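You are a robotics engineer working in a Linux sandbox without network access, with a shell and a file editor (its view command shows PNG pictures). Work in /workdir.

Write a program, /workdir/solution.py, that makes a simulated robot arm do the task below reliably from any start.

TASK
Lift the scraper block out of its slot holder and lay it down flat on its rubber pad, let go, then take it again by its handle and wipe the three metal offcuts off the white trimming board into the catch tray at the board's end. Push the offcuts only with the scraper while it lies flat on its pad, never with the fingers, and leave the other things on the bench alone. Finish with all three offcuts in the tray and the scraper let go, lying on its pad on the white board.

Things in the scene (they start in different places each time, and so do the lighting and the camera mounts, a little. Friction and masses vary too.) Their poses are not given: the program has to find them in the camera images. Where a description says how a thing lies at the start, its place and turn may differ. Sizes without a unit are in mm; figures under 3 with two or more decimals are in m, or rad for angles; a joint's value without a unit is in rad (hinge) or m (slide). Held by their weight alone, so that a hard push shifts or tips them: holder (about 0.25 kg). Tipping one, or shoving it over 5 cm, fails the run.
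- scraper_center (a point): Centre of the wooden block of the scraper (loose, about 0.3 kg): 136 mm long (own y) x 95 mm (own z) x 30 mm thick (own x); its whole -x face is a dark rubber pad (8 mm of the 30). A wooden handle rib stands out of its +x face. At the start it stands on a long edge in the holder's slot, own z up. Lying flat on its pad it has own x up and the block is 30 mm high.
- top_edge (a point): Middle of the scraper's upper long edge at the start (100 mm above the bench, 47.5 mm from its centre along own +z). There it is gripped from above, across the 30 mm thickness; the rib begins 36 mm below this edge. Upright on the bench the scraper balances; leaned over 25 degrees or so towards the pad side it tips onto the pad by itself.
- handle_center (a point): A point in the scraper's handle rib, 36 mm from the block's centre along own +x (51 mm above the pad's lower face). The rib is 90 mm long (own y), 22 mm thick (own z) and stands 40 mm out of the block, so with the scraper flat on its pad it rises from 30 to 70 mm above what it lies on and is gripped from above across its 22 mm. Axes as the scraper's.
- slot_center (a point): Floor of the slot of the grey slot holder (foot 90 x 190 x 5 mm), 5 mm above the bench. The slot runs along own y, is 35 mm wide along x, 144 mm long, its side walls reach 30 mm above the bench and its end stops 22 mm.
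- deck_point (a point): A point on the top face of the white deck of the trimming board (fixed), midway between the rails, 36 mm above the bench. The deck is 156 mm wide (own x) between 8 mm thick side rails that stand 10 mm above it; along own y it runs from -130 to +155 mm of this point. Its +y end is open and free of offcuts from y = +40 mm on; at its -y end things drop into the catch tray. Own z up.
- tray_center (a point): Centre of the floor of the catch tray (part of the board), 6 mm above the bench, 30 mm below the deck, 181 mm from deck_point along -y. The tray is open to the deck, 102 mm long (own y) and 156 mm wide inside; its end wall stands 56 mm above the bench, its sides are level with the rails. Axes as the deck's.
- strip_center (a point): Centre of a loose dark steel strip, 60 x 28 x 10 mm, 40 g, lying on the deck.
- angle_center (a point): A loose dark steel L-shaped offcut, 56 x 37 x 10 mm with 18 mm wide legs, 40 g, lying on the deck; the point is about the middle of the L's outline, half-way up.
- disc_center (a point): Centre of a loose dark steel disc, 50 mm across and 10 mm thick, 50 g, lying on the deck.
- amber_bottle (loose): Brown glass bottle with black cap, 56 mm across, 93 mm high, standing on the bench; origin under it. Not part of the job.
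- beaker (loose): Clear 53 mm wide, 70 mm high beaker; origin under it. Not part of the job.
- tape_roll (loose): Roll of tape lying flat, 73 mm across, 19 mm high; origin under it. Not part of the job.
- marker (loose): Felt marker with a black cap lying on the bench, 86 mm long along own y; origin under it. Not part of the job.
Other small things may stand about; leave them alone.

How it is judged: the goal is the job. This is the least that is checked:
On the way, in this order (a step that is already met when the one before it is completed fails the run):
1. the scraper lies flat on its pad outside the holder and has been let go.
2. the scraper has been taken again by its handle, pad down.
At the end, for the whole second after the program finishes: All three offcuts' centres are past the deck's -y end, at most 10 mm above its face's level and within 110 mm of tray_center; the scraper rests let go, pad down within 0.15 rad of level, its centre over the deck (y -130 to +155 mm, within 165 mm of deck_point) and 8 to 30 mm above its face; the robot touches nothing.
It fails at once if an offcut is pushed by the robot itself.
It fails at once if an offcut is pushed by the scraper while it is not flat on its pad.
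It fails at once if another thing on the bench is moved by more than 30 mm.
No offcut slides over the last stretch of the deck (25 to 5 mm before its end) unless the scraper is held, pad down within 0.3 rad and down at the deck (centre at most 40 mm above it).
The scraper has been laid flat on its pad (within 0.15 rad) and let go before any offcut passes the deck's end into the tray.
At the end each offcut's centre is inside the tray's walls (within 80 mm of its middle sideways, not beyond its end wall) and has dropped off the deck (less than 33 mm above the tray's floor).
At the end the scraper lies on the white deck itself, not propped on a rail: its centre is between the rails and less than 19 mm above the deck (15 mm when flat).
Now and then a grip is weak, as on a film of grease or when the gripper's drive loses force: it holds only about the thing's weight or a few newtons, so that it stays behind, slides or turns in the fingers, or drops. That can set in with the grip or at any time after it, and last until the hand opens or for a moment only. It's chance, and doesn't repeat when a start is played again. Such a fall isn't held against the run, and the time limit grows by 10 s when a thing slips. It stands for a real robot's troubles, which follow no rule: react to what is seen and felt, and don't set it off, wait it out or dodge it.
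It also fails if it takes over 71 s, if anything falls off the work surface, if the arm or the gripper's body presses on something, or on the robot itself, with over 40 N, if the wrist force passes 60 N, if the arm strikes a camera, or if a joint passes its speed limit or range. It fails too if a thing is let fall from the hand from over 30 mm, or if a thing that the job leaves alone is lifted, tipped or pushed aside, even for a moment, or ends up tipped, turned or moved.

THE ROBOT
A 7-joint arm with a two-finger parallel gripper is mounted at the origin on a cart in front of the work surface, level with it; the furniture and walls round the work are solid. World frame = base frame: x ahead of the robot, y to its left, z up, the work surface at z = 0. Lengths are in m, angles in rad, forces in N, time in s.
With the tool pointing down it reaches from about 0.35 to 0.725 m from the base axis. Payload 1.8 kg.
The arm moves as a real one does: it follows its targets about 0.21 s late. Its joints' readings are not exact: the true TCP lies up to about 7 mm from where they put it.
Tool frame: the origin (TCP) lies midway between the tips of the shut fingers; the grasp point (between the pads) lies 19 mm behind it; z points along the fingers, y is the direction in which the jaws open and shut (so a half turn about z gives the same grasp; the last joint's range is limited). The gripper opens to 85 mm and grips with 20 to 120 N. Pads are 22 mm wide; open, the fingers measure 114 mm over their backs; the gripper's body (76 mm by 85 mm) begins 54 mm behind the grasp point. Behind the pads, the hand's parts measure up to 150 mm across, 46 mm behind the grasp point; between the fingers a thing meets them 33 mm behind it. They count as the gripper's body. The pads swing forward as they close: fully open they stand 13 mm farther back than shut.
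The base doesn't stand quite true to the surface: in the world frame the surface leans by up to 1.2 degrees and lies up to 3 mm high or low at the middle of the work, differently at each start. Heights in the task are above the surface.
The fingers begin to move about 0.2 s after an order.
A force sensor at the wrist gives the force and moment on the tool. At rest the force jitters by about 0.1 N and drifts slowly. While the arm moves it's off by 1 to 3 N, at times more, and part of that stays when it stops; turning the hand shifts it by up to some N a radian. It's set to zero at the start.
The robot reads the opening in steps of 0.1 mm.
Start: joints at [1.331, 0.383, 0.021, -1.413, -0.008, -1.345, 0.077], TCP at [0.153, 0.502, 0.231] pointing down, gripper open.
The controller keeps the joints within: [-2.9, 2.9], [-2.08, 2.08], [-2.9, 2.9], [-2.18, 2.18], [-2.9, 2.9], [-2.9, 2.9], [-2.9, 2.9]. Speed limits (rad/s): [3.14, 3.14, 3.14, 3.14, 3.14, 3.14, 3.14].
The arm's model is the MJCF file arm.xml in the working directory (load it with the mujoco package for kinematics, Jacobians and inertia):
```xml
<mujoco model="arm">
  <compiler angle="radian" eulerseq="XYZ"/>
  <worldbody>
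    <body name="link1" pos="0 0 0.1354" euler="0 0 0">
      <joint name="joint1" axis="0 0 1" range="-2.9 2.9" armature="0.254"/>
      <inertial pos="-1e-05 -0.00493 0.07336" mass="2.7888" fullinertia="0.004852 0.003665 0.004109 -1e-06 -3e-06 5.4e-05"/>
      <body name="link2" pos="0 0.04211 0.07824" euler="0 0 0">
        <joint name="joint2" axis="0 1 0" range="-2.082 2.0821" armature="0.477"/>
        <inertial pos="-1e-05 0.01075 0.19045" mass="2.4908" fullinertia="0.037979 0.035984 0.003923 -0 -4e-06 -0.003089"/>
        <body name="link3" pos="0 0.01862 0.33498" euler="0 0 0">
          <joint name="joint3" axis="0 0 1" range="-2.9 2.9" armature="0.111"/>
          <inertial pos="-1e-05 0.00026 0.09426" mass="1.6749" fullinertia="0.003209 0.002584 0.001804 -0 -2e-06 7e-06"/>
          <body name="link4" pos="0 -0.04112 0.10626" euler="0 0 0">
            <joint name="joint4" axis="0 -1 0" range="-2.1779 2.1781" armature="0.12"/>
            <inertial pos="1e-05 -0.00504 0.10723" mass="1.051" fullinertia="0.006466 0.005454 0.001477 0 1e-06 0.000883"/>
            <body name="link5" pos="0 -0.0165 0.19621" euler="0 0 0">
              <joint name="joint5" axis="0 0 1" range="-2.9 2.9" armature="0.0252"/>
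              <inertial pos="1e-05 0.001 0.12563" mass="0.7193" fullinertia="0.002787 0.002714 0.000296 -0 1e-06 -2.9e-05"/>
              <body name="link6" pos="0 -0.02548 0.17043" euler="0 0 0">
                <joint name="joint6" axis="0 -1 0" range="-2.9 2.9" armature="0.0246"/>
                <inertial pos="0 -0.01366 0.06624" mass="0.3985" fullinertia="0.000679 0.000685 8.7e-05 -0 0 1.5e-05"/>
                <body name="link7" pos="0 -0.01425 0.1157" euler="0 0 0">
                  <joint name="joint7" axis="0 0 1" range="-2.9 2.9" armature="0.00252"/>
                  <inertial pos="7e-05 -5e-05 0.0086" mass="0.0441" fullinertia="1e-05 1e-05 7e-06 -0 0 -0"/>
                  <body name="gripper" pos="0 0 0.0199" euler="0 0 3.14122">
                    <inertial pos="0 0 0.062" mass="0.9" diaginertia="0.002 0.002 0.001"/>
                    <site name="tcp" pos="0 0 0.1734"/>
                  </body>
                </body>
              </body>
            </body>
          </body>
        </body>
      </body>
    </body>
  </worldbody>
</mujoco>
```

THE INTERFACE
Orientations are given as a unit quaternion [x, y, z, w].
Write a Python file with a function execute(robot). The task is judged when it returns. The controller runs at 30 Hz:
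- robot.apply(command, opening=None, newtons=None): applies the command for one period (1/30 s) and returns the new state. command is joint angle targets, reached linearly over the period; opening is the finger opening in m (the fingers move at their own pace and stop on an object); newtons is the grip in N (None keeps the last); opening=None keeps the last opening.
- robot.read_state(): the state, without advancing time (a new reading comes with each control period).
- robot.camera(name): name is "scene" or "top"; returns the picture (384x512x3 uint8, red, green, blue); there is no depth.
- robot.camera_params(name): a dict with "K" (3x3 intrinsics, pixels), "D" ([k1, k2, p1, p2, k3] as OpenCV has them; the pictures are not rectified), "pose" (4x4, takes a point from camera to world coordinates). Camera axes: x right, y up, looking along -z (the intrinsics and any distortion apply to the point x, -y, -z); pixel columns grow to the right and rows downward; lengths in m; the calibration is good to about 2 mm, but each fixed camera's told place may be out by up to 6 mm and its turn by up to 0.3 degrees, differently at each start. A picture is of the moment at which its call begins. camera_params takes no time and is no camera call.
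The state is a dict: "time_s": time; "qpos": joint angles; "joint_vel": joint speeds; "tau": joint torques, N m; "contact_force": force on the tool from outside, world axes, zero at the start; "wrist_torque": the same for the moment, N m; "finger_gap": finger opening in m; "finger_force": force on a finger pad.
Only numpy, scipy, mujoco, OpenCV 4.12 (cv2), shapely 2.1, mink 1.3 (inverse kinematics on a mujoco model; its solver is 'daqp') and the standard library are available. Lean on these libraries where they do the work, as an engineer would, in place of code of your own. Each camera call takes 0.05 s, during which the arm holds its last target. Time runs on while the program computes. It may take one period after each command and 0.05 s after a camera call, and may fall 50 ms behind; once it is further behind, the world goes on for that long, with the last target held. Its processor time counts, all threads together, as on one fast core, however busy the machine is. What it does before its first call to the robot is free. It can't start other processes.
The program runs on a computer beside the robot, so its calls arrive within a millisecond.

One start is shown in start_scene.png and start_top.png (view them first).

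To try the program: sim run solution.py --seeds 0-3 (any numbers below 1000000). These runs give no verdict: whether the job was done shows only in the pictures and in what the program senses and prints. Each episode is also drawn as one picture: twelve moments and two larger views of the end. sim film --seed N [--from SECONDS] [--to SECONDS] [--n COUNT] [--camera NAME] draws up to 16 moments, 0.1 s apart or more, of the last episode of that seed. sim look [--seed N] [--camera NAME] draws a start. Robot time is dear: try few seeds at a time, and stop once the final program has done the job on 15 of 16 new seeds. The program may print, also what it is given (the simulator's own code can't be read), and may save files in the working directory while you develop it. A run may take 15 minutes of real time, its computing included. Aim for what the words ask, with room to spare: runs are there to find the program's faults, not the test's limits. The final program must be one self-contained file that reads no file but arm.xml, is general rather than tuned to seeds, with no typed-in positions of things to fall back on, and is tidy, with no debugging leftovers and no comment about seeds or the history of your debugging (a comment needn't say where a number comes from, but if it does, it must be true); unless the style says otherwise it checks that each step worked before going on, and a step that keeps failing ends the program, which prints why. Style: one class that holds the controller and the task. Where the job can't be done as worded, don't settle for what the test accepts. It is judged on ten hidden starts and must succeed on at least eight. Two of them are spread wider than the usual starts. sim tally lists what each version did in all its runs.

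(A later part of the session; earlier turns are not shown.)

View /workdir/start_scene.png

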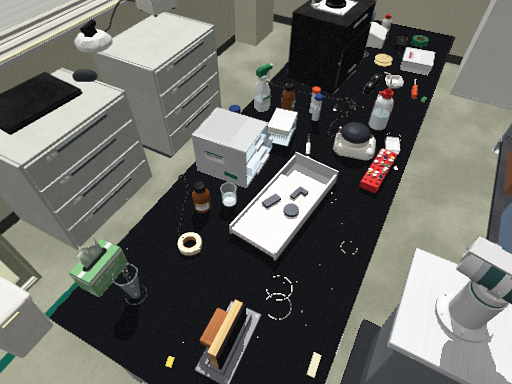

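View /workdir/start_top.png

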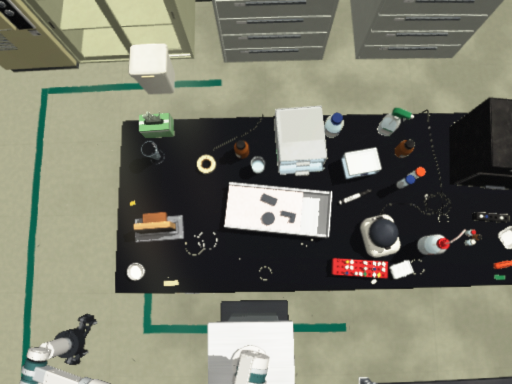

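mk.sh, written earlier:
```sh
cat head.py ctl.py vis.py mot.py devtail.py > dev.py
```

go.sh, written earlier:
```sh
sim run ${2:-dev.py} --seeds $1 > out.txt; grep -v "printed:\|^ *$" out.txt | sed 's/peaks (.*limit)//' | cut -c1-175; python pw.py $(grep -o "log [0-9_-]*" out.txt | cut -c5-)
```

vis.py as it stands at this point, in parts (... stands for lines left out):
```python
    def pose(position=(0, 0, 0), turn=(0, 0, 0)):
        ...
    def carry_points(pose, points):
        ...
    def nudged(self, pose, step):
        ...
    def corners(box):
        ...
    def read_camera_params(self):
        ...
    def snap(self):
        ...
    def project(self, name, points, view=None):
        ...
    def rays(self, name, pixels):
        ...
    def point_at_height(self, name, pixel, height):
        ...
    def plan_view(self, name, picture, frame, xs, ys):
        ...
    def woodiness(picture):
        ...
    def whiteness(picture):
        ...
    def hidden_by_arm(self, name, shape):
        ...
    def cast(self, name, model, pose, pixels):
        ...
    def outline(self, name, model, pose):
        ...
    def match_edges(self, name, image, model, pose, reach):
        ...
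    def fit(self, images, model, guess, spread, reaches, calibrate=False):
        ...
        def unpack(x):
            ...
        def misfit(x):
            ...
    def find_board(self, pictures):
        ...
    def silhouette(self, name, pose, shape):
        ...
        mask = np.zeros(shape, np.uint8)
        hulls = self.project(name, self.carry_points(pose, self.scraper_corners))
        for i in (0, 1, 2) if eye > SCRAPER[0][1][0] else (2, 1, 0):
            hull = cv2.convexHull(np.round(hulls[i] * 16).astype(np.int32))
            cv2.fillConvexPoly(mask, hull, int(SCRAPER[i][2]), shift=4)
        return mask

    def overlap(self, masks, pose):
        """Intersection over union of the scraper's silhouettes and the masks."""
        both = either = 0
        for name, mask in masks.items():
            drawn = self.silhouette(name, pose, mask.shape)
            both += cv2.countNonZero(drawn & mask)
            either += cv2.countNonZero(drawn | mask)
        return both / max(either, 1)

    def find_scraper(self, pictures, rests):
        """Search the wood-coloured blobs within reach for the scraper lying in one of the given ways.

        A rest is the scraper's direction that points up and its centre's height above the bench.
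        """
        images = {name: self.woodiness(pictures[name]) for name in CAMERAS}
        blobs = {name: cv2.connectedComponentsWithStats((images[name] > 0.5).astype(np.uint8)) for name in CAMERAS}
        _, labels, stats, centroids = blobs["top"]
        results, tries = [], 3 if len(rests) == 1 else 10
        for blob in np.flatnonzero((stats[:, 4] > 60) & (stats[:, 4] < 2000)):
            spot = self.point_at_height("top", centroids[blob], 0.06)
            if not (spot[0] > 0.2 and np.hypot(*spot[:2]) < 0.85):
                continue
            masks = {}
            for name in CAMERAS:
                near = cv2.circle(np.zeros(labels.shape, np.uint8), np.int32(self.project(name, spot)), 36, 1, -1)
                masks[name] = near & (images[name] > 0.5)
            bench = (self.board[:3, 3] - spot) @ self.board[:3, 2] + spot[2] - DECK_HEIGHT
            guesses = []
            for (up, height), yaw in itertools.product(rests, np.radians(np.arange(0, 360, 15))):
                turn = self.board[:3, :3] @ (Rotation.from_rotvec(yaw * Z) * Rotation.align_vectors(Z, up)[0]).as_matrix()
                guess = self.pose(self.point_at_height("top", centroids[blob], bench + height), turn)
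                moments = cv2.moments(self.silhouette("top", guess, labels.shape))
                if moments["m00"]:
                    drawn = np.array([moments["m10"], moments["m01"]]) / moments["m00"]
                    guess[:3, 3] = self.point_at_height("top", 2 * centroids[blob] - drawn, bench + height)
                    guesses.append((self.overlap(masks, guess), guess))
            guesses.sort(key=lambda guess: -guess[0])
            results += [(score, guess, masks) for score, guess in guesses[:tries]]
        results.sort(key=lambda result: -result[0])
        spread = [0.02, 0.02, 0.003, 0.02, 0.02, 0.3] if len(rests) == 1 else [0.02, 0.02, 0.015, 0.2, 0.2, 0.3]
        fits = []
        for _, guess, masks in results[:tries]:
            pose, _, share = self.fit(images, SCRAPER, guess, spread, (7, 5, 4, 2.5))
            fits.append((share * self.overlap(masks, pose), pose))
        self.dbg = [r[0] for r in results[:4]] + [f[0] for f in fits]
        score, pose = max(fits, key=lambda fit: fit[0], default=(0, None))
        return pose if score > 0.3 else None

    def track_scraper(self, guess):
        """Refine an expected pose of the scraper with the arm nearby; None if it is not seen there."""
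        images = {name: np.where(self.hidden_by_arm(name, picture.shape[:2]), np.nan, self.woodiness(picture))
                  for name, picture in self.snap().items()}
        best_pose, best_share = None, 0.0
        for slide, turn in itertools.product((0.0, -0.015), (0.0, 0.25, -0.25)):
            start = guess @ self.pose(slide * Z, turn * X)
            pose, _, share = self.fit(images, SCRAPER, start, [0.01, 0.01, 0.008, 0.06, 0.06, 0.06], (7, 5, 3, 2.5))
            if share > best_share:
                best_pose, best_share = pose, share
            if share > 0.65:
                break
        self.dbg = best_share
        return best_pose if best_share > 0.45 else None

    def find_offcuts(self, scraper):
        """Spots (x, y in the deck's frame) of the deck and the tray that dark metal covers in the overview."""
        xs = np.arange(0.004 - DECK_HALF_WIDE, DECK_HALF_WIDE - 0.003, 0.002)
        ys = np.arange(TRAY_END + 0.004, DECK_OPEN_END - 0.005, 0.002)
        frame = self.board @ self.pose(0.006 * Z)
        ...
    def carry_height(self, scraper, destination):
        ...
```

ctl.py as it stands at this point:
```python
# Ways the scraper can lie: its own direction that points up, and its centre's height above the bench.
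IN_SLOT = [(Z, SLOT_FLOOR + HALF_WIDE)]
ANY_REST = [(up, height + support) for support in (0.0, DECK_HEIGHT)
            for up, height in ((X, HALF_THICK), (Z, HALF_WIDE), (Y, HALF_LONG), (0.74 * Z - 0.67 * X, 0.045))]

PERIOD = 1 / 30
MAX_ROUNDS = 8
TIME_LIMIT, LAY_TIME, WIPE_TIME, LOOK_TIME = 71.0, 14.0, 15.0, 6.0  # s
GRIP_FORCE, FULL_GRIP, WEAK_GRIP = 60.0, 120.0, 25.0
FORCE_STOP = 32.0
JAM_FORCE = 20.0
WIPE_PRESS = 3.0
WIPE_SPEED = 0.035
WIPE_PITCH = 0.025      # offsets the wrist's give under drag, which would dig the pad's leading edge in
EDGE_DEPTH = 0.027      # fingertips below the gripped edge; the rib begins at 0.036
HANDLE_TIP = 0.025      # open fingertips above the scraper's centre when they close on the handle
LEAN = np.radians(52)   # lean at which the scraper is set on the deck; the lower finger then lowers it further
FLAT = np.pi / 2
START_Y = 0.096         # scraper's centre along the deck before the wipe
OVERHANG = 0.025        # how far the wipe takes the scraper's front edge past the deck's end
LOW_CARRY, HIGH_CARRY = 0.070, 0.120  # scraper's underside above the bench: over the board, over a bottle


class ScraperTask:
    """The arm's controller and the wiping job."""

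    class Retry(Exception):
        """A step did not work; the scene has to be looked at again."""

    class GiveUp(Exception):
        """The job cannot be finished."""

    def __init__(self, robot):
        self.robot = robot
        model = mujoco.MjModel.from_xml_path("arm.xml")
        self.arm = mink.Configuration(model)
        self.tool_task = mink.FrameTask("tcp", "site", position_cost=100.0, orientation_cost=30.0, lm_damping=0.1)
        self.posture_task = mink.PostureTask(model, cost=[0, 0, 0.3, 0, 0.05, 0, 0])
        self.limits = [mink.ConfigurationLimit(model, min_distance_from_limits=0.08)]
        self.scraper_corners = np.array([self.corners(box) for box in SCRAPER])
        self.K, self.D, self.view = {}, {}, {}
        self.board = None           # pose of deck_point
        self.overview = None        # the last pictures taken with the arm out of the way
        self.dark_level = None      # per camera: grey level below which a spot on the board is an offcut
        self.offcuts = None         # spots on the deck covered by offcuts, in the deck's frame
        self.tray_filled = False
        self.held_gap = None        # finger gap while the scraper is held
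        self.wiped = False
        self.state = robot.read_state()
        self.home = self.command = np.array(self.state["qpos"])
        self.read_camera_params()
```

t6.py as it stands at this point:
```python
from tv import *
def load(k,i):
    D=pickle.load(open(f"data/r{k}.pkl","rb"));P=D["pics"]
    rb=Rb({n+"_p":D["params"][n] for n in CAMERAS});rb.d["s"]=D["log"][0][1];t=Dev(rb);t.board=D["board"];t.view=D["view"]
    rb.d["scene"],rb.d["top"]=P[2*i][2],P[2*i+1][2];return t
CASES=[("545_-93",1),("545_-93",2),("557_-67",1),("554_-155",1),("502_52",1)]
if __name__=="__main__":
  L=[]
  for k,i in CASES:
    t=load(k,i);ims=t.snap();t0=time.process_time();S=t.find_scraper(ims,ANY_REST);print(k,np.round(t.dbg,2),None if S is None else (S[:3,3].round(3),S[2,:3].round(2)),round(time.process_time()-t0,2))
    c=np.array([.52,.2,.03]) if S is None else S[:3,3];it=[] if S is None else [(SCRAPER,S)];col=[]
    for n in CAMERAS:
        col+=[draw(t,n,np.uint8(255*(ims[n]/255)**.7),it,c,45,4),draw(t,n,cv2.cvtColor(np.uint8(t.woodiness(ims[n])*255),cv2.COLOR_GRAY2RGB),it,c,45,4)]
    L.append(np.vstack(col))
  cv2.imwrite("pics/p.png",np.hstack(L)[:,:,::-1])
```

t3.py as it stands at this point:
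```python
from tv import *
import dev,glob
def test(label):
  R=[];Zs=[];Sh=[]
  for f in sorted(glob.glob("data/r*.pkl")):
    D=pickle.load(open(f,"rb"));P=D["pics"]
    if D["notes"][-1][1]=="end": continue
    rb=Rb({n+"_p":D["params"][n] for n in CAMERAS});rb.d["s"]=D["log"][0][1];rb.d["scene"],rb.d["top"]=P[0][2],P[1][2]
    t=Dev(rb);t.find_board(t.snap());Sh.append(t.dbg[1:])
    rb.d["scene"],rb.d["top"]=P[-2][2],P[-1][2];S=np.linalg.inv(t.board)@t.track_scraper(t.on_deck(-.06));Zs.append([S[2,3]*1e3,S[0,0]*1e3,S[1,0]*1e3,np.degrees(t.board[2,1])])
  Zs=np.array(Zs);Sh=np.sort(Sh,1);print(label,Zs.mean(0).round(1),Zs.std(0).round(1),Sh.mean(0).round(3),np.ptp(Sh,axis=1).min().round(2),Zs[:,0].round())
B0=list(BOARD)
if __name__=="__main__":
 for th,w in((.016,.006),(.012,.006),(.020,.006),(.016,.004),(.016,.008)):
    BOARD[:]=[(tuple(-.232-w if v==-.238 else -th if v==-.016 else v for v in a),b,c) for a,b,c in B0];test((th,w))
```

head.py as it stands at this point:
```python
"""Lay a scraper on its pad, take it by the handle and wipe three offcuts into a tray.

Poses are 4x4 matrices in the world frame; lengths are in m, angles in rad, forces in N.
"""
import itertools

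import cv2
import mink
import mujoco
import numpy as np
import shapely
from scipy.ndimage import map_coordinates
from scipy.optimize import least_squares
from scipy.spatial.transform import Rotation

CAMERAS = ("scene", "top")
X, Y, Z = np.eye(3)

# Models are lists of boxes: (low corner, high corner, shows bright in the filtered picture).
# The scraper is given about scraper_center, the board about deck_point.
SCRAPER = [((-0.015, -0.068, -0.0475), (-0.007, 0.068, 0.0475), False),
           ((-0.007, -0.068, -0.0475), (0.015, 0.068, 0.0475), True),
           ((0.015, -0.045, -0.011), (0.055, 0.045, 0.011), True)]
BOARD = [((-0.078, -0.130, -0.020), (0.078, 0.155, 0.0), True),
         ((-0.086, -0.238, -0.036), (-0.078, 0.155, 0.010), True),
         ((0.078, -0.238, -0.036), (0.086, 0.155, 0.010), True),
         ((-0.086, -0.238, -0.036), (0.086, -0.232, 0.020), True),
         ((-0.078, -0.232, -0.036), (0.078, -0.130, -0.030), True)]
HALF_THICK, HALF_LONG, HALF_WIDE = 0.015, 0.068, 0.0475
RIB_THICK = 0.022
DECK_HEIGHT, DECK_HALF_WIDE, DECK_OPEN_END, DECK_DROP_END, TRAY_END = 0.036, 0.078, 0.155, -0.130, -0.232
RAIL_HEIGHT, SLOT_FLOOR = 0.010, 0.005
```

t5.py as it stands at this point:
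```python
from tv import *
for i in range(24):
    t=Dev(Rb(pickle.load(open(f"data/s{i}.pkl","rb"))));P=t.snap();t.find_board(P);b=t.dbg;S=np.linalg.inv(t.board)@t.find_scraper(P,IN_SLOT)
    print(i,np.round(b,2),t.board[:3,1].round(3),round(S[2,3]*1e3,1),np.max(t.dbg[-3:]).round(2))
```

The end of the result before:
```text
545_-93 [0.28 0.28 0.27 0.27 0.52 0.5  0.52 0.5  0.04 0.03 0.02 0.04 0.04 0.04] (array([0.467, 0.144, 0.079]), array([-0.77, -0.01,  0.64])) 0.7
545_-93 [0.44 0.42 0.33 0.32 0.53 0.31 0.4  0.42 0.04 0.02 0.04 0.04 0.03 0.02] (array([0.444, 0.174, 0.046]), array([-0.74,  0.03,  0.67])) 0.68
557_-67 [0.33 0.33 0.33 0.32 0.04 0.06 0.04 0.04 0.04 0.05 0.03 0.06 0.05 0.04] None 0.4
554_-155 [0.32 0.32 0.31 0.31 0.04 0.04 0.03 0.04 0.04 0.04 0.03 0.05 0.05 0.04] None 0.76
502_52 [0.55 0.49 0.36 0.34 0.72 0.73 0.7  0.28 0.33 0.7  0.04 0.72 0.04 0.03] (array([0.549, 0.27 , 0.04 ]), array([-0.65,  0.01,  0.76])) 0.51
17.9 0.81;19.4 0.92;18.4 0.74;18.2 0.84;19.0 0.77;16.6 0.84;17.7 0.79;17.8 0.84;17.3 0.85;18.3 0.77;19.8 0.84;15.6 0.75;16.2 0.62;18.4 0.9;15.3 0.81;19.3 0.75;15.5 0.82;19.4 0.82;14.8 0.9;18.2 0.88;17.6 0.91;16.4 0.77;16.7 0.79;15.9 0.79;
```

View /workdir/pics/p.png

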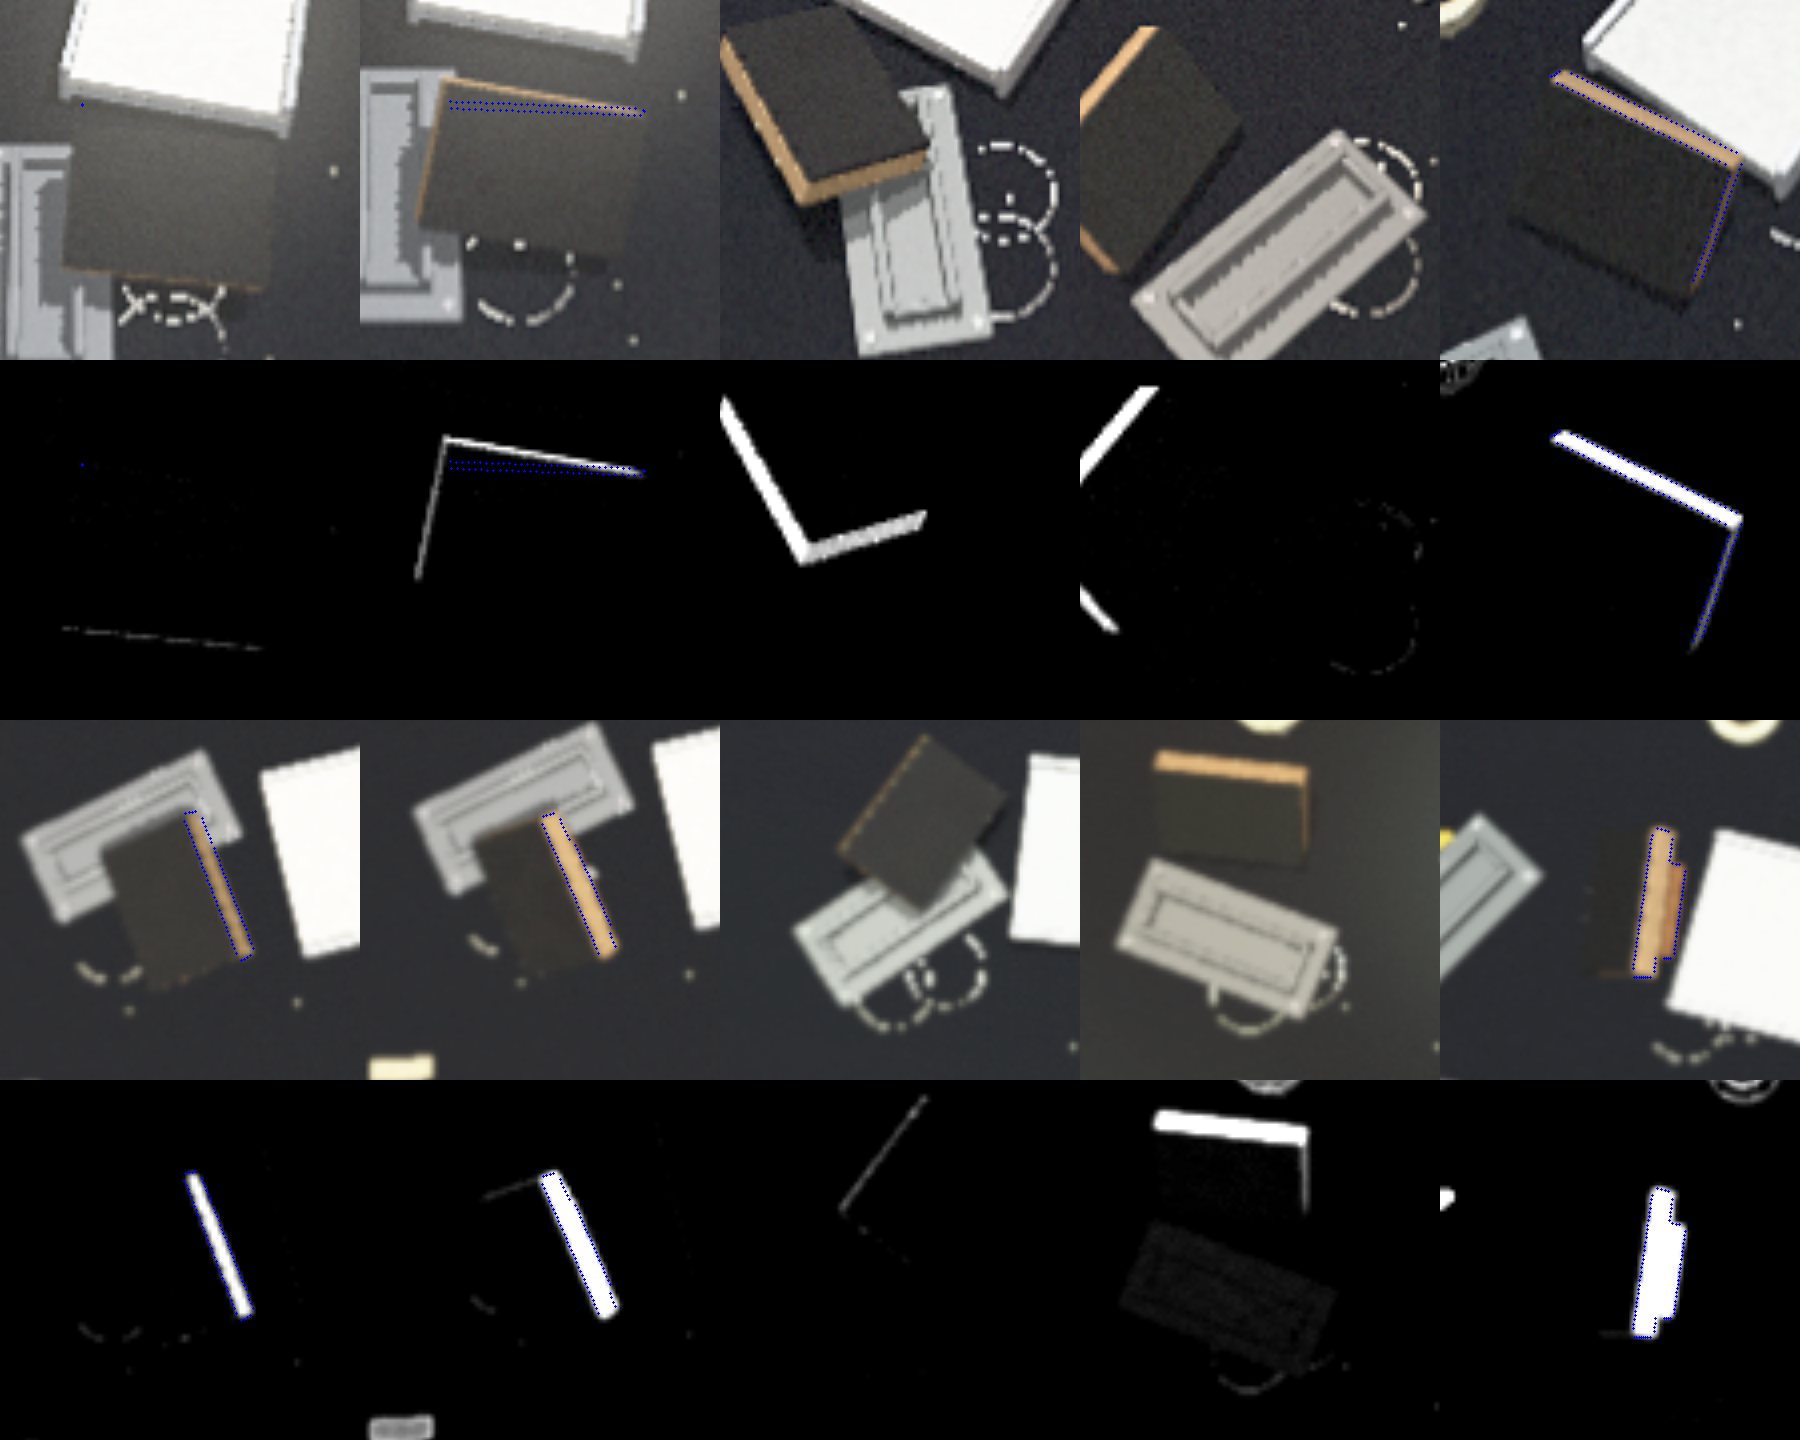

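```bash
cd /workdir; python - <<'E'
s=open("vis.py").read()
a=s.index("    def overlap");b=s.index("    def track_scraper")
s=s[:a]+'''    def overlap(self, masks, pose):
        """Intersection over union of the scraper's silhouettes, thickened by a pixel, and the masks."""
        both = either = 0
        for name, mask in masks.items():
            drawn = cv2.dilate(self.silhouette(name, pose, mask.shape), None)
            both += cv2.countNonZero(drawn & mask)
            either += cv2.countNonZero(drawn | mask)
        return both / max(either, 1)

    def rest_poses(self, rests, centroid, shape):
        """Poses, in every rest and heading, whose silhouette in the top picture has the given centroid."""
        spot = self.point_at_height("top", centroid, 0.0)
        bench = (self.board[:3, 3] - spot) @ self.board[:3, 2] - DECK_HEIGHT
        for up, height in rests:
            lying = Rotation.align_vectors(Z, up)[0].as_matrix()
            for yaw in np.radians(np.arange(0, 360, 12)):
                turn = self.board[:3, :3] @ self.pose(turn=yaw * Z)[:3, :3] @ lying
                pose = self.pose(self.point_at_height("top", centroid, bench + height), turn)
                moments = cv2.moments(self.silhouette("top", pose, shape))
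                if moments["m00"]:
                    drawn = np.array([moments["m10"], moments["m01"]]) / moments["m00"]
                    yield self.pose(self.point_at_height("top", 2 * centroid - drawn, bench + height), turn)

    def polish(self, masks, guess):
        """The pose near the guess whose silhouettes cover the masks best."""
        simplex = np.vstack([np.zeros(6), np.diag([0.008] * 3 + [0.15] * 3)])
        result = minimize(lambda step: -self.overlap(masks, self.nudged(guess, step)), np.zeros(6),
                          method="Nelder-Mead", options={"initial_simplex": simplex, "maxfev": 200})
        return self.nudged(guess, result.x)

    def find_scraper(self, pictures, rests):
        """Search the wood-coloured blobs within reach for the scraper in one of the rests; None if there is none."""
        images = {name: self.woodiness(pictures[name]) for name in CAMERAS}
        wood = {name: ((images[name] > 0.4) & ~self.clutter[name]).astype(np.uint8) for name in CAMERAS}
        shape = wood["top"].shape
        _, _, stats, centroids = cv2.connectedComponentsWithStats(wood["top"])
        guesses = []
        for centroid in centroids[(stats[:, cv2.CC_STAT_AREA] > 60) & (stats[:, cv2.CC_STAT_AREA] < 2000)]:
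            spot = self.point_at_height("top", centroid, HALF_WIDE)
            if spot[0] > 0.2 and np.hypot(*spot[:2]) < 0.85:
                masks = {name: cv2.dilate(wood[name], None) & cv2.circle(
                    np.zeros(shape, np.uint8), np.int32(self.project(name, spot)), 40, 1, -1) for name in CAMERAS}
                guesses += [(self.overlap(masks, pose), pose, masks) for pose in self.rest_poses(rests, centroid, shape)]
        best_pose, best_score = None, 0.3
        for _, guess, masks in sorted(guesses, key=lambda guess: -guess[0])[:6]:
            if rests is IN_SLOT:
                pose, _, share = self.fit(images, SCRAPER, guess, [0.02, 0.02, 0.003, 0.02, 0.02, 0.3], (7, 5, 4, 2.5))
            else:
                guess = self.polish(masks, guess)
                pose, _, share = self.fit(images, SCRAPER, guess, [0.01, 0.01, 0.01, 0.1, 0.1, 0.1], (4, 3, 2.5))
            score = share * self.overlap(masks, pose)
            if score > best_score:
                best_pose, best_score = pose, score
            if score > 0.8:
                break
        self.dbg = best_score
        if rests is IN_SLOT and best_pose is not None:
            for name in CAMERAS:
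                own = cv2.dilate(self.silhouette(name, best_pose, shape), None, iterations=3)
                self.clutter[name] = cv2.dilate(wood[name] & (own == 0), None) > 0
        return best_pose

'''+s[b:]
open("vis.py","w").write(s)
s=open("ctl.py").read()
s=s.replace("        self.dark_level = None","        self.clutter = dict.fromkeys(CAMERAS, np.False_)  # per camera: wood-coloured pixels of other things\n        self.dark_level = None")
open("ctl.py","w").write(s)
s=open("t6.py").read()
s=s.replace('''    rb.d["scene"],rb.d["top"]=P[2*i]''','''    rb.d["scene"],rb.d["top"]=P[0][2],P[1][2];t.find_scraper(t.snap(),IN_SLOT)
    rb.d["scene"],rb.d["top"]=P[2*i]''')
open("t6.py","w").write(s)
E
sed -i 's/import least_squares/import least_squares, minimize/' head.py; sed -i 's/np.max(t.dbg\[-3:\]).round(2)/round(t.dbg,2)/' t5.py; sh mk.sh; python t6.py; python t5.py | awk '{print $(NF-1),$NF}' | tr '\n' ';'
cat > t7.py <<'E'
from t6 import *
import glob
for f in sorted(glob.glob("data/r*.pkl")):
    t=load(f[6:-4],-1);t0=time.process_time();S=t.find_scraper(t.snap(),ANY_REST);print(f,round(t.dbg,2),S is not None and (t.lies_on_deck(S),(np.linalg.inv(t.board)@S)[:3,[0,3]].round(3).T.tolist()),round(time.process_time()-t0,2))
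E
echo; python t7.py
```

View /workdir/pics/p.png

```text
545_-93 0.75 (array([0.465, 0.148, 0.076]), array([-0.86,  0.04,  0.51])) 0.45
545_-93 0.71 (array([0.45 , 0.175, 0.06 ]), array([-0.7 ,  0.24,  0.67])) 0.46
557_-67 0.3 None 0.0
554_-155 0.83 (array([0.606, 0.223, 0.05 ]), array([-0.6 ,  0.03,  0.8 ])) 0.18
502_52 0.78 (array([0.549, 0.27 , 0.04 ]), array([-0.66,  0.02,  0.75])) 0.47
18.0 0.74;18.8 0.9;18.5 0.73;18.3 0.85;19.0 0.7;16.5 0.84;17.4 0.81;17.9 0.84;17.3 0.85;18.2 0.76;19.7 0.82;15.5 0.76;16.2 0.51;18.3 0.89;15.3 0.83;19.4 0.75;15.5 0.83;19.6 0.83;14.9 0.91;18.3 0.8;17.6 0.92;16.4 0.67;16.6 0.79;15.5 0.8;
data/r470_-13.pkl 0.93 (np.True_, [[0.012, -0.058, 0.998], [0.002, -0.061, 0.017]]) 0.17
data/r473_-80.pkl 0.87 (np.False_, [[0.011, -0.145, 0.989], [0.001, -0.057, 0.013]]) 0.17
data/r489_-40.pkl 0.89 (np.True_, [[0.016, 0.005, 1.0], [0.003, -0.061, 0.015]]) 0.18
data/r494_-22.pkl 0.92 (np.True_, [[0.014, -0.016, 1.0], [0.002, -0.061, 0.019]]) 0.17
data/r502_52.pkl 0.92 (np.True_, [[-0.002, 0.005, 1.0], [0.002, -0.062, 0.012]]) 0.17
data/r504_50.pkl 0.91 (np.True_, [[0.029, -0.037, 0.999], [0.001, -0.057, 0.016]]) 0.18
data/r511_-111.pkl 0.91 (np.True_, [[0.001, -0.024, 1.0], [0.004, -0.06, 0.018]]) 0.18
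data/r514_-96.pkl 0.93 (np.True_, [[-0.006, -0.001, 1.0], [0.003, -0.062, 0.018]]) 0.18
data/r521_-97.pkl 0.92 (np.True_, [[0.015, -0.03, 0.999], [0.002, -0.06, 0.018]]) 0.17
data/r527_-47.pkl 0.93 (np.False_, [[0.03, -0.097, 0.995], [0.001, -0.055, 0.012]]) 0.17
data/r537_-60.pkl 0.9 (np.True_, [[0.038, -0.019, 0.999], [-0.001, -0.062, 0.018]]) 0.18
data/r540_-103.pkl 0.92 (np.True_, [[0.02, -0.001, 1.0], [0.001, -0.061, 0.012]]) 0.18
data/r541_-26.pkl 0.88 (np.True_, [[-0.003, -0.026, 1.0], [0.001, -0.063, 0.018]]) 0.18
data/r545_-93.pkl 0.92 (np.True_, [[0.008, -0.026, 1.0], [-0.002, -0.049, 0.016]]) 0.18
data/r554_-155.pkl 0.83 (np.False_, [[0.797, -0.0, -0.604], [0.016, 0.381, 0.013]]) 0.18
data/r557_-67.pkl 0.3 False 0.02
data/r565_-54.pkl 0.93 (np.True_, [[0.01, 0.013, 1.0], [0.004, -0.06, 0.011]]) 0.17
data/r566_16.pkl 0.86 (np.False_, [[0.054, -0.092, 0.994], [0.0, -0.067, 0.012]]) 0.17
data/r598_-103.pkl 0.93 (np.True_, [[0.024, -0.071, 0.997], [0.002, -0.06, 0.017]]) 0.17
data/r614_-17.pkl 0.3 False 0.47
data/r621_13.pkl 0.94 (np.True_, [[-0.006, -0.032, 0.999], [0.001, -0.058, 0.013]]) 0.18
```

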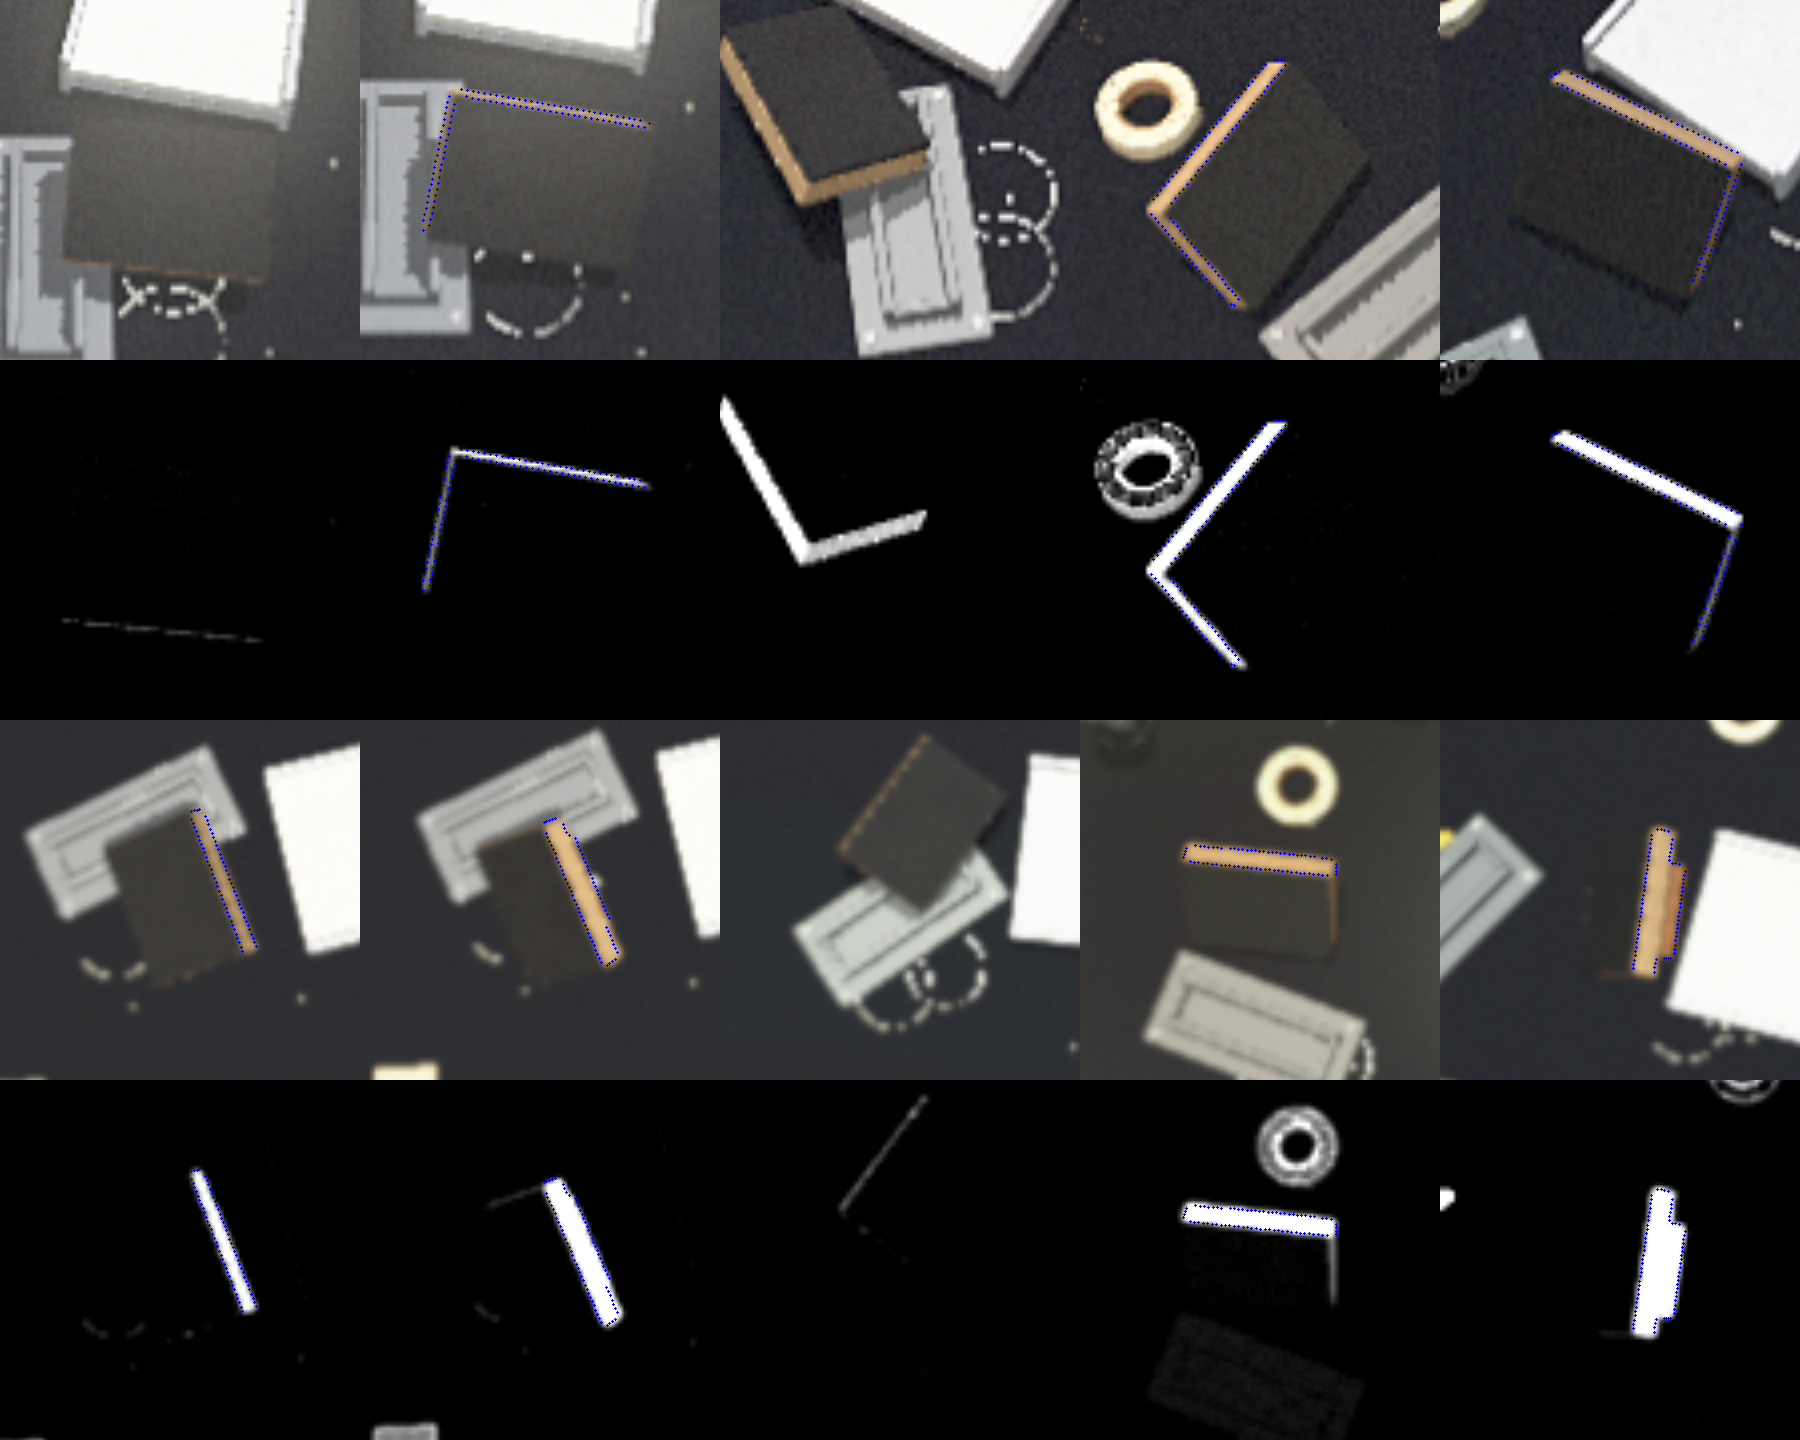

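```bash
cd /workdir; python - <<'E'
s=open("vis.py").read()
s=s.replace('''                pose, _, share = self.fit(images, SCRAPER, guess, [0.01, 0.01, 0.01, 0.1, 0.1, 0.1], (4, 3, 2.5))
''','''                if guess[2, 0] > 0.97:  # silhouettes say little about a small tilt: let the edges decide it
                    guess[:3, :3] = Rotation.align_vectors(Z, guess[:3, 0])[0].as_matrix() @ guess[:3, :3]
                pose, _, share = self.fit(images, SCRAPER, guess, [0.01, 0.01, 0.01, 0.06, 0.06, 0.06], (4, 3, 2.5))
''')
open("vis.py","w").write(s)
E
sh mk.sh; python t7.py | cut -c1-100;  inj(){ sed "s/^INJ=None/INJ=$1/" dev.py > inj.py; sh go.sh $2 inj.py | grep -v "probed\|drawn\| run$\|hover"; }; inj "(0,1.6)" 17,22;  inj "(0,4.3)" 14,23; inj "(1,3.0)" 24
```

```text
data/r470_-13.pkl 0.92 (np.True_, [[0.011, -0.009, 1.0], [0.002, -0.062, 0.016]]) 0.18
data/r473_-80.pkl 0.92 (np.True_, [[0.004, 0.004, 1.0], [0.001, -0.058, 0.018]]) 0.17
data/r489_-40.pkl 0.87 (np.True_, [[0.008, 0.016, 1.0], [0.003, -0.061, 0.015]]) 0.17
data/r494_-22.pkl 0.93 (np.True_, [[0.01, -0.009, 1.0], [0.002, -0.061, 0.019]]) 0.17
data/r502_52.pkl 0.91 (np.True_, [[0.001, 0.02, 1.0], [0.002, -0.062, 0.012]]) 0.18
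data/r504_50.pkl 0.89 (np.True_, [[0.002, -0.016, 1.0], [0.001, -0.057, 0.016]]) 0.18
data/r511_-111.pkl 0.91 (np.True_, [[-0.004, -0.003, 1.0], [0.003, -0.059, 0.019]]) 0.17
data/r514_-96.pkl 0.94 (np.True_, [[-0.008, 0.003, 1.0], [0.003, -0.062, 0.018]]) 0.18
data/r521_-97.pkl 0.92 (np.True_, [[0.007, -0.01, 1.0], [0.002, -0.06, 0.019]]) 0.17
data/r527_-47.pkl 0.92 (np.True_, [[0.004, -0.007, 1.0], [0.002, -0.055, 0.011]]) 0.18
data/r537_-60.pkl 0.9 (np.True_, [[0.027, -0.011, 1.0], [-0.001, -0.063, 0.017]]) 0.17
data/r540_-103.pkl 0.92 (np.True_, [[0.011, 0.013, 1.0], [0.001, -0.061, 0.012]]) 0.18
data/r541_-26.pkl 0.9 (np.True_, [[-0.002, -0.009, 1.0], [0.001, -0.063, 0.019]]) 0.17
data/r545_-93.pkl 0.92 (np.True_, [[0.004, 0.001, 1.0], [-0.002, -0.049, 0.017]]) 0.17
data/r554_-155.pkl 0.82 (np.False_, [[0.797, -0.029, -0.603], [0.016, 0.381, 0.013]]) 0.46
data/r557_-67.pkl 0.3 False 0.01
data/r565_-54.pkl 0.93 (np.True_, [[0.007, 0.022, 1.0], [0.004, -0.06, 0.011]]) 0.17
data/r566_16.pkl 0.92 (np.True_, [[0.004, 0.009, 1.0], [0.0, -0.068, 0.012]]) 0.17
data/r598_-103.pkl 0.93 (np.True_, [[0.001, -0.0, 1.0], [0.003, -0.06, 0.017]]) 0.17
data/r614_-17.pkl 0.3 False 0.49
data/r621_13.pkl 0.94 (np.True_, [[-0.008, -0.003, 1.0], [0.001, -0.059, 0.013]]) 0.18
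seed 17: ran (46.3 s, 0.87 s of it while the program computed)
  : {'wrist_N': 8.13, 'joint_speed': 0.65}
    0.0 look deck 717 rear 0.006 tray 51 F[0. 0. 0.] gap85.4 ff0 deck[-92.1 383.4  19.5] x[ 0.96 -0.27  0.01] y[0.266 0.964 0.002] q0.82
    7.7 gripped F[1.9 0.4 5.6] gap29.0 ff59
    7.7 carry 0.07 F[ 1.3 -0.4  4.6] gap29.0 ff59
    inject 9.2917
    Trying again: the scraper slipped out of the grip.
    12.4 look deck 720 rear 0.006 tray 54 F[-0.5 -0.4 -0.5] gap55.0 ff0 deck[ 64.9 375.2  14.7] x[-0.72  0.08 -0.69] y[-0.096 -0.995 -0.013] q0.8
    16.6 gripped F[-0.8 -0.4  7. ] gap28.8 ff59
    16.7 carry 0.12 F[-0.9 -0.5  7. ] gap28.8 ff59
    24.3 down F[-1.2 -1.   1.2] gap28.7 ff60
    26.8 laid F[0.5 0.  0.7] gap55.0 ff0 deck[ 0.8 96.7 16.6] x[ 0.   -0.01  1.  ] y[-1.     0.009  0.004] q0.91
    31.9 gripped F[ 0.6 -2.2  1.4] gap21.3 ff60
    38.3 wiped F[0.7 2.2 1.3] gap21.2 ff64
    44.7 look deck 0 rear -1.000 tray 826 F[-0.4  0.8 -0. ] gap55.0 ff0 deck[  1.1 -61.4  16.4] x[0.   0.01 1.  ] y[-1.    -0.017  0.003] q0.86
    DONE
    log 554_-155
seed 22: ran (62.48 s, 1.85 s of it while the program computed)
  : {'wrist_N': 9.9, 'joint_speed': 0.65}
    0.0 look deck 833 rear 0.018 tray 0 F[0. 0. 0.] gap85.4 ff0 deck[ 21.7 267.4  16.5] x[ 0.88 -0.48  0.  ] y[ 0.483  0.876 -0.002] q0.8
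    7.9 gripped F[ 2.3 -0.9  1.7] gap29.3 ff60
    7.9 carry 0.07 F[ 2.7 -1.2  1.6] gap29.3 ff60
    inject 9.5
    Trying again: the scraper slipped out of the grip.
    12.9 look deck 831 rear 0.018 tray 0 F[-1.2  0.3  0.3] gap55.0 ff0 deck[-25.3 309.9   0.3] x[-0.    0.04  1.  ] y[ 0.367  0.93  -0.035] q0.8
    Trying again: the fingers did not close on the scraper.
    21.9 look deck 833 rear 0.018 tray 0 F[-1.3 -1.2  0.5] gap55.0 ff0 deck[-24.4 310.    0.4] x[-0.01  0.02  1.  ] y[-0.361 -0.932  0.019] q0.79
    Trying again: the fingers did not close on the scraper.
    30.9 look deck 833 rear 0.018 tray 0 F[-1.8  0.7  0.1] gap55.0 ff0 deck[-23.  310.7   4. ] x[-0.31  0.12  0.94] y[-0.352 -0.936 -0.002] q0.95
    34.6 gripped F[ 1.3 -0.2  6. ] gap21.0 ff59
    34.6 carry 0.12 F[0.7 0.2 6.7] gap21.0 ff59
    41.2 down F[-3.4 -0.8  2.7] gap20.9 ff58
    43.3 laid F[-0.1  0.  -0.1] gap55.0 ff0 deck[ 1.  95.6 13. ] x[-0.   -0.01  1.  ] y[-1.     0.017 -0.002] q1.0
    48.1 gripped F[ 0.5 -1.6  1.1] gap21.3 ff59
    54.6 wiped F[-0.4  5.5  4. ] gap21.2 ff62
    61.0 look deck 0 rear -1.000 tray 927 F[-0.4 -0.3  0.3] gap55.0 ff0 deck[  1.4 -62.1  13.8] x[ 0.01 -0.02  1.  ] y[-1.    -0.012  0.008] q0.92
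    DONE
    log 559_19
seed 14: ran (52.4 s, 1.13 s of it while the program computed)
  : {'wrist_N': 8.6, 'joint_speed': 0.65}
    0.0 look deck 688 rear 0.020 tray 0 F[0. 0. 0.] gap85.4 ff0 deck[ 68.7 286.7  15.3] x[0.98 0.19 0.01] y[-0.191  0.982 -0.   ] q0.83
    7.4 gripped F[0.2 0.7 2.8] gap28.9 ff59
    7.4 carry 0.07 F[0.2 0.7 3.3] gap28.9 ff59
    inject 11.7333
    Trying again: the scraper slipped out of the grip.
    15.9 look deck 690 rear 0.020 tray 0 F[-1.5  0.2  0. ] gap55.0 ff0 deck[-23.3 272.2  24.3] x[ 0.27 -0.67 -0.69] y[0.963 0.158 0.219] q0.72
    20.5 gripped F[ 0.1  0.2 -1.8] gap28.9 ff59
    20.6 carry 0.12 F[ 0.   0.5 -1.9] gap28.9 ff59
    30.4 down F[-1.2 -1.2  2.6] gap28.6 ff61
    32.9 laid F[ 0.1  0.1 -0.5] gap55.0 ff0 deck[-0.8 97.9 16.6] x[ 0.   -0.01  1.  ] y[-1.     0.018  0.003] q1.0
    38.1 gripped F[ 1.3 -0.5  2.1] gap21.2 ff60
    44.6 wiped F[-1.6  5.5  4.8] gap21.2 ff60
    50.9 look deck 0 rear -1.000 tray 671 F[ 0.1  1.  -0.5] gap55.0 ff0 deck[  3.3 -57.9  17.4] x[-0.  0.  1.] y[-1.    -0.022 -0.001] q0.92
    DONE
    log 545_-93
seed 23: ran (67.19 s, 1.09 s of it while the program computed)
  : {'wrist_N': 10.35, 'joint_speed': 0.94}
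    0.0 look deck 777 rear 0.018 tray 0 F[0. 0. 0.] gap85.4 ff0 deck[ 27.1 333.6  15.4] x[ 0.93 -0.37  0.01] y[0.369 0.929 0.006] q0.81
    8.0 gripped F[-0.6 -0.6  4. ] gap28.9 ff59
    8.0 carry 0.07 F[-0.7 -0.7  4.2] gap28.9 ff59
    inject 12.275
    Trying again: the scraper slipped out of the grip.
    16.3 look deck 773 rear 0.018 tray 0 F[-0.7  0.2 -0.9] gap55.0 ff0 deck[-58.1 234.3  22. ] x[ 0.29 -0.63 -0.72] y[0.956 0.186 0.226] q0.84
    20.1 gripped F[-1.2 -1.1 -0.6] gap28.8 ff59
    20.2 carry 0.12 F[-1.1 -1.4 -1. ] gap28.8 ff59
    Trying again: a pose is out of reach.
    31.4 look deck 874 rear 0.026 tray 0 F[-0.6  0.3  0.2] gap55.0 ff0 deck[-10.7 121.5  48.5] x[-0.02  1.    0.03] y[-1.    -0.02  -0.007] q0.93
    38.4 gripped F[-0.6 -0.9  3. ] gap29.0 ff61
    38.4 carry 0.07 F[-0.8 -0.5  5.7] gap29.0 ff61
    45.2 down F[-3.3 -4.2  4.6] gap29.0 ff61
    47.7 laid F[-0.4 -0.7 -0.2] gap55.0 ff0 deck[ 1.  94.9 15.1] x[0.01 0.01 1.  ] y[-1.     0.004  0.008] q1.0
    53.1 gripped F[-0.6 -1.1  1.2] gap21.3 ff59
    59.5 wiped F[0.3 2.9 3.9] gap21.2 ff63
    65.7 look deck 0 rear -1.000 tray 1038 F[ 0.1 -0.3 -0. ] gap55.0 ff0 deck[  1.9 -62.8  15.3] x[0.   0.01 1.  ] y[-1.    -0.007  0.001] q0.95
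    DONE
    log 457_-26
seed 24: ran (39.02 s, 0.85 s of it while the program computed)
  : {'wrist_N': 11.05, 'joint_speed': 0.64}
    0.0 look deck 872 rear 0.020 tray 316 F[0. 0. 0.] gap85.4 ff0 deck[-47.9 394.1  20.2] x[1.   0.03 0.01] y[-0.028  1.     0.001] q0.72
    7.7 gripped F[1.1 0.5 3. ] gap29.7 ff57
    7.7 carry 0.07 F[0.9 0.3 2.5] gap29.7 ff57
    15.8 down F[-1.6 -1.1  2.5] gap29.7 ff60
    18.3 laid F[ 0.   0.5 -0.1] gap55.0 ff0 deck[-0.1 98.3 17.6] x[-0.   -0.02  1.  ] y[-1.     0.011 -0.002] q0.99
    23.4 gripped F[ 0.1 -1.5  4.3] gap21.2 ff60
    inject 26.4667
    The grip went weak: gripping again.
    27.6 gripped F[0.4 0.4 0.6] gap21.1 ff62
    31.1 wiped F[-0.4  2.5  0.9] gap21.1 ff61
    37.5 look deck 0 rear -1.000 tray 1106 F[ 0.6 -0.  -0.2] gap55.0 ff0 deck[  2.2 -53.5  18.8] x[ 0.01 -0.    1.  ] y[-1.    -0.011  0.007] q0.9
    DONE
    log 555_-123
```

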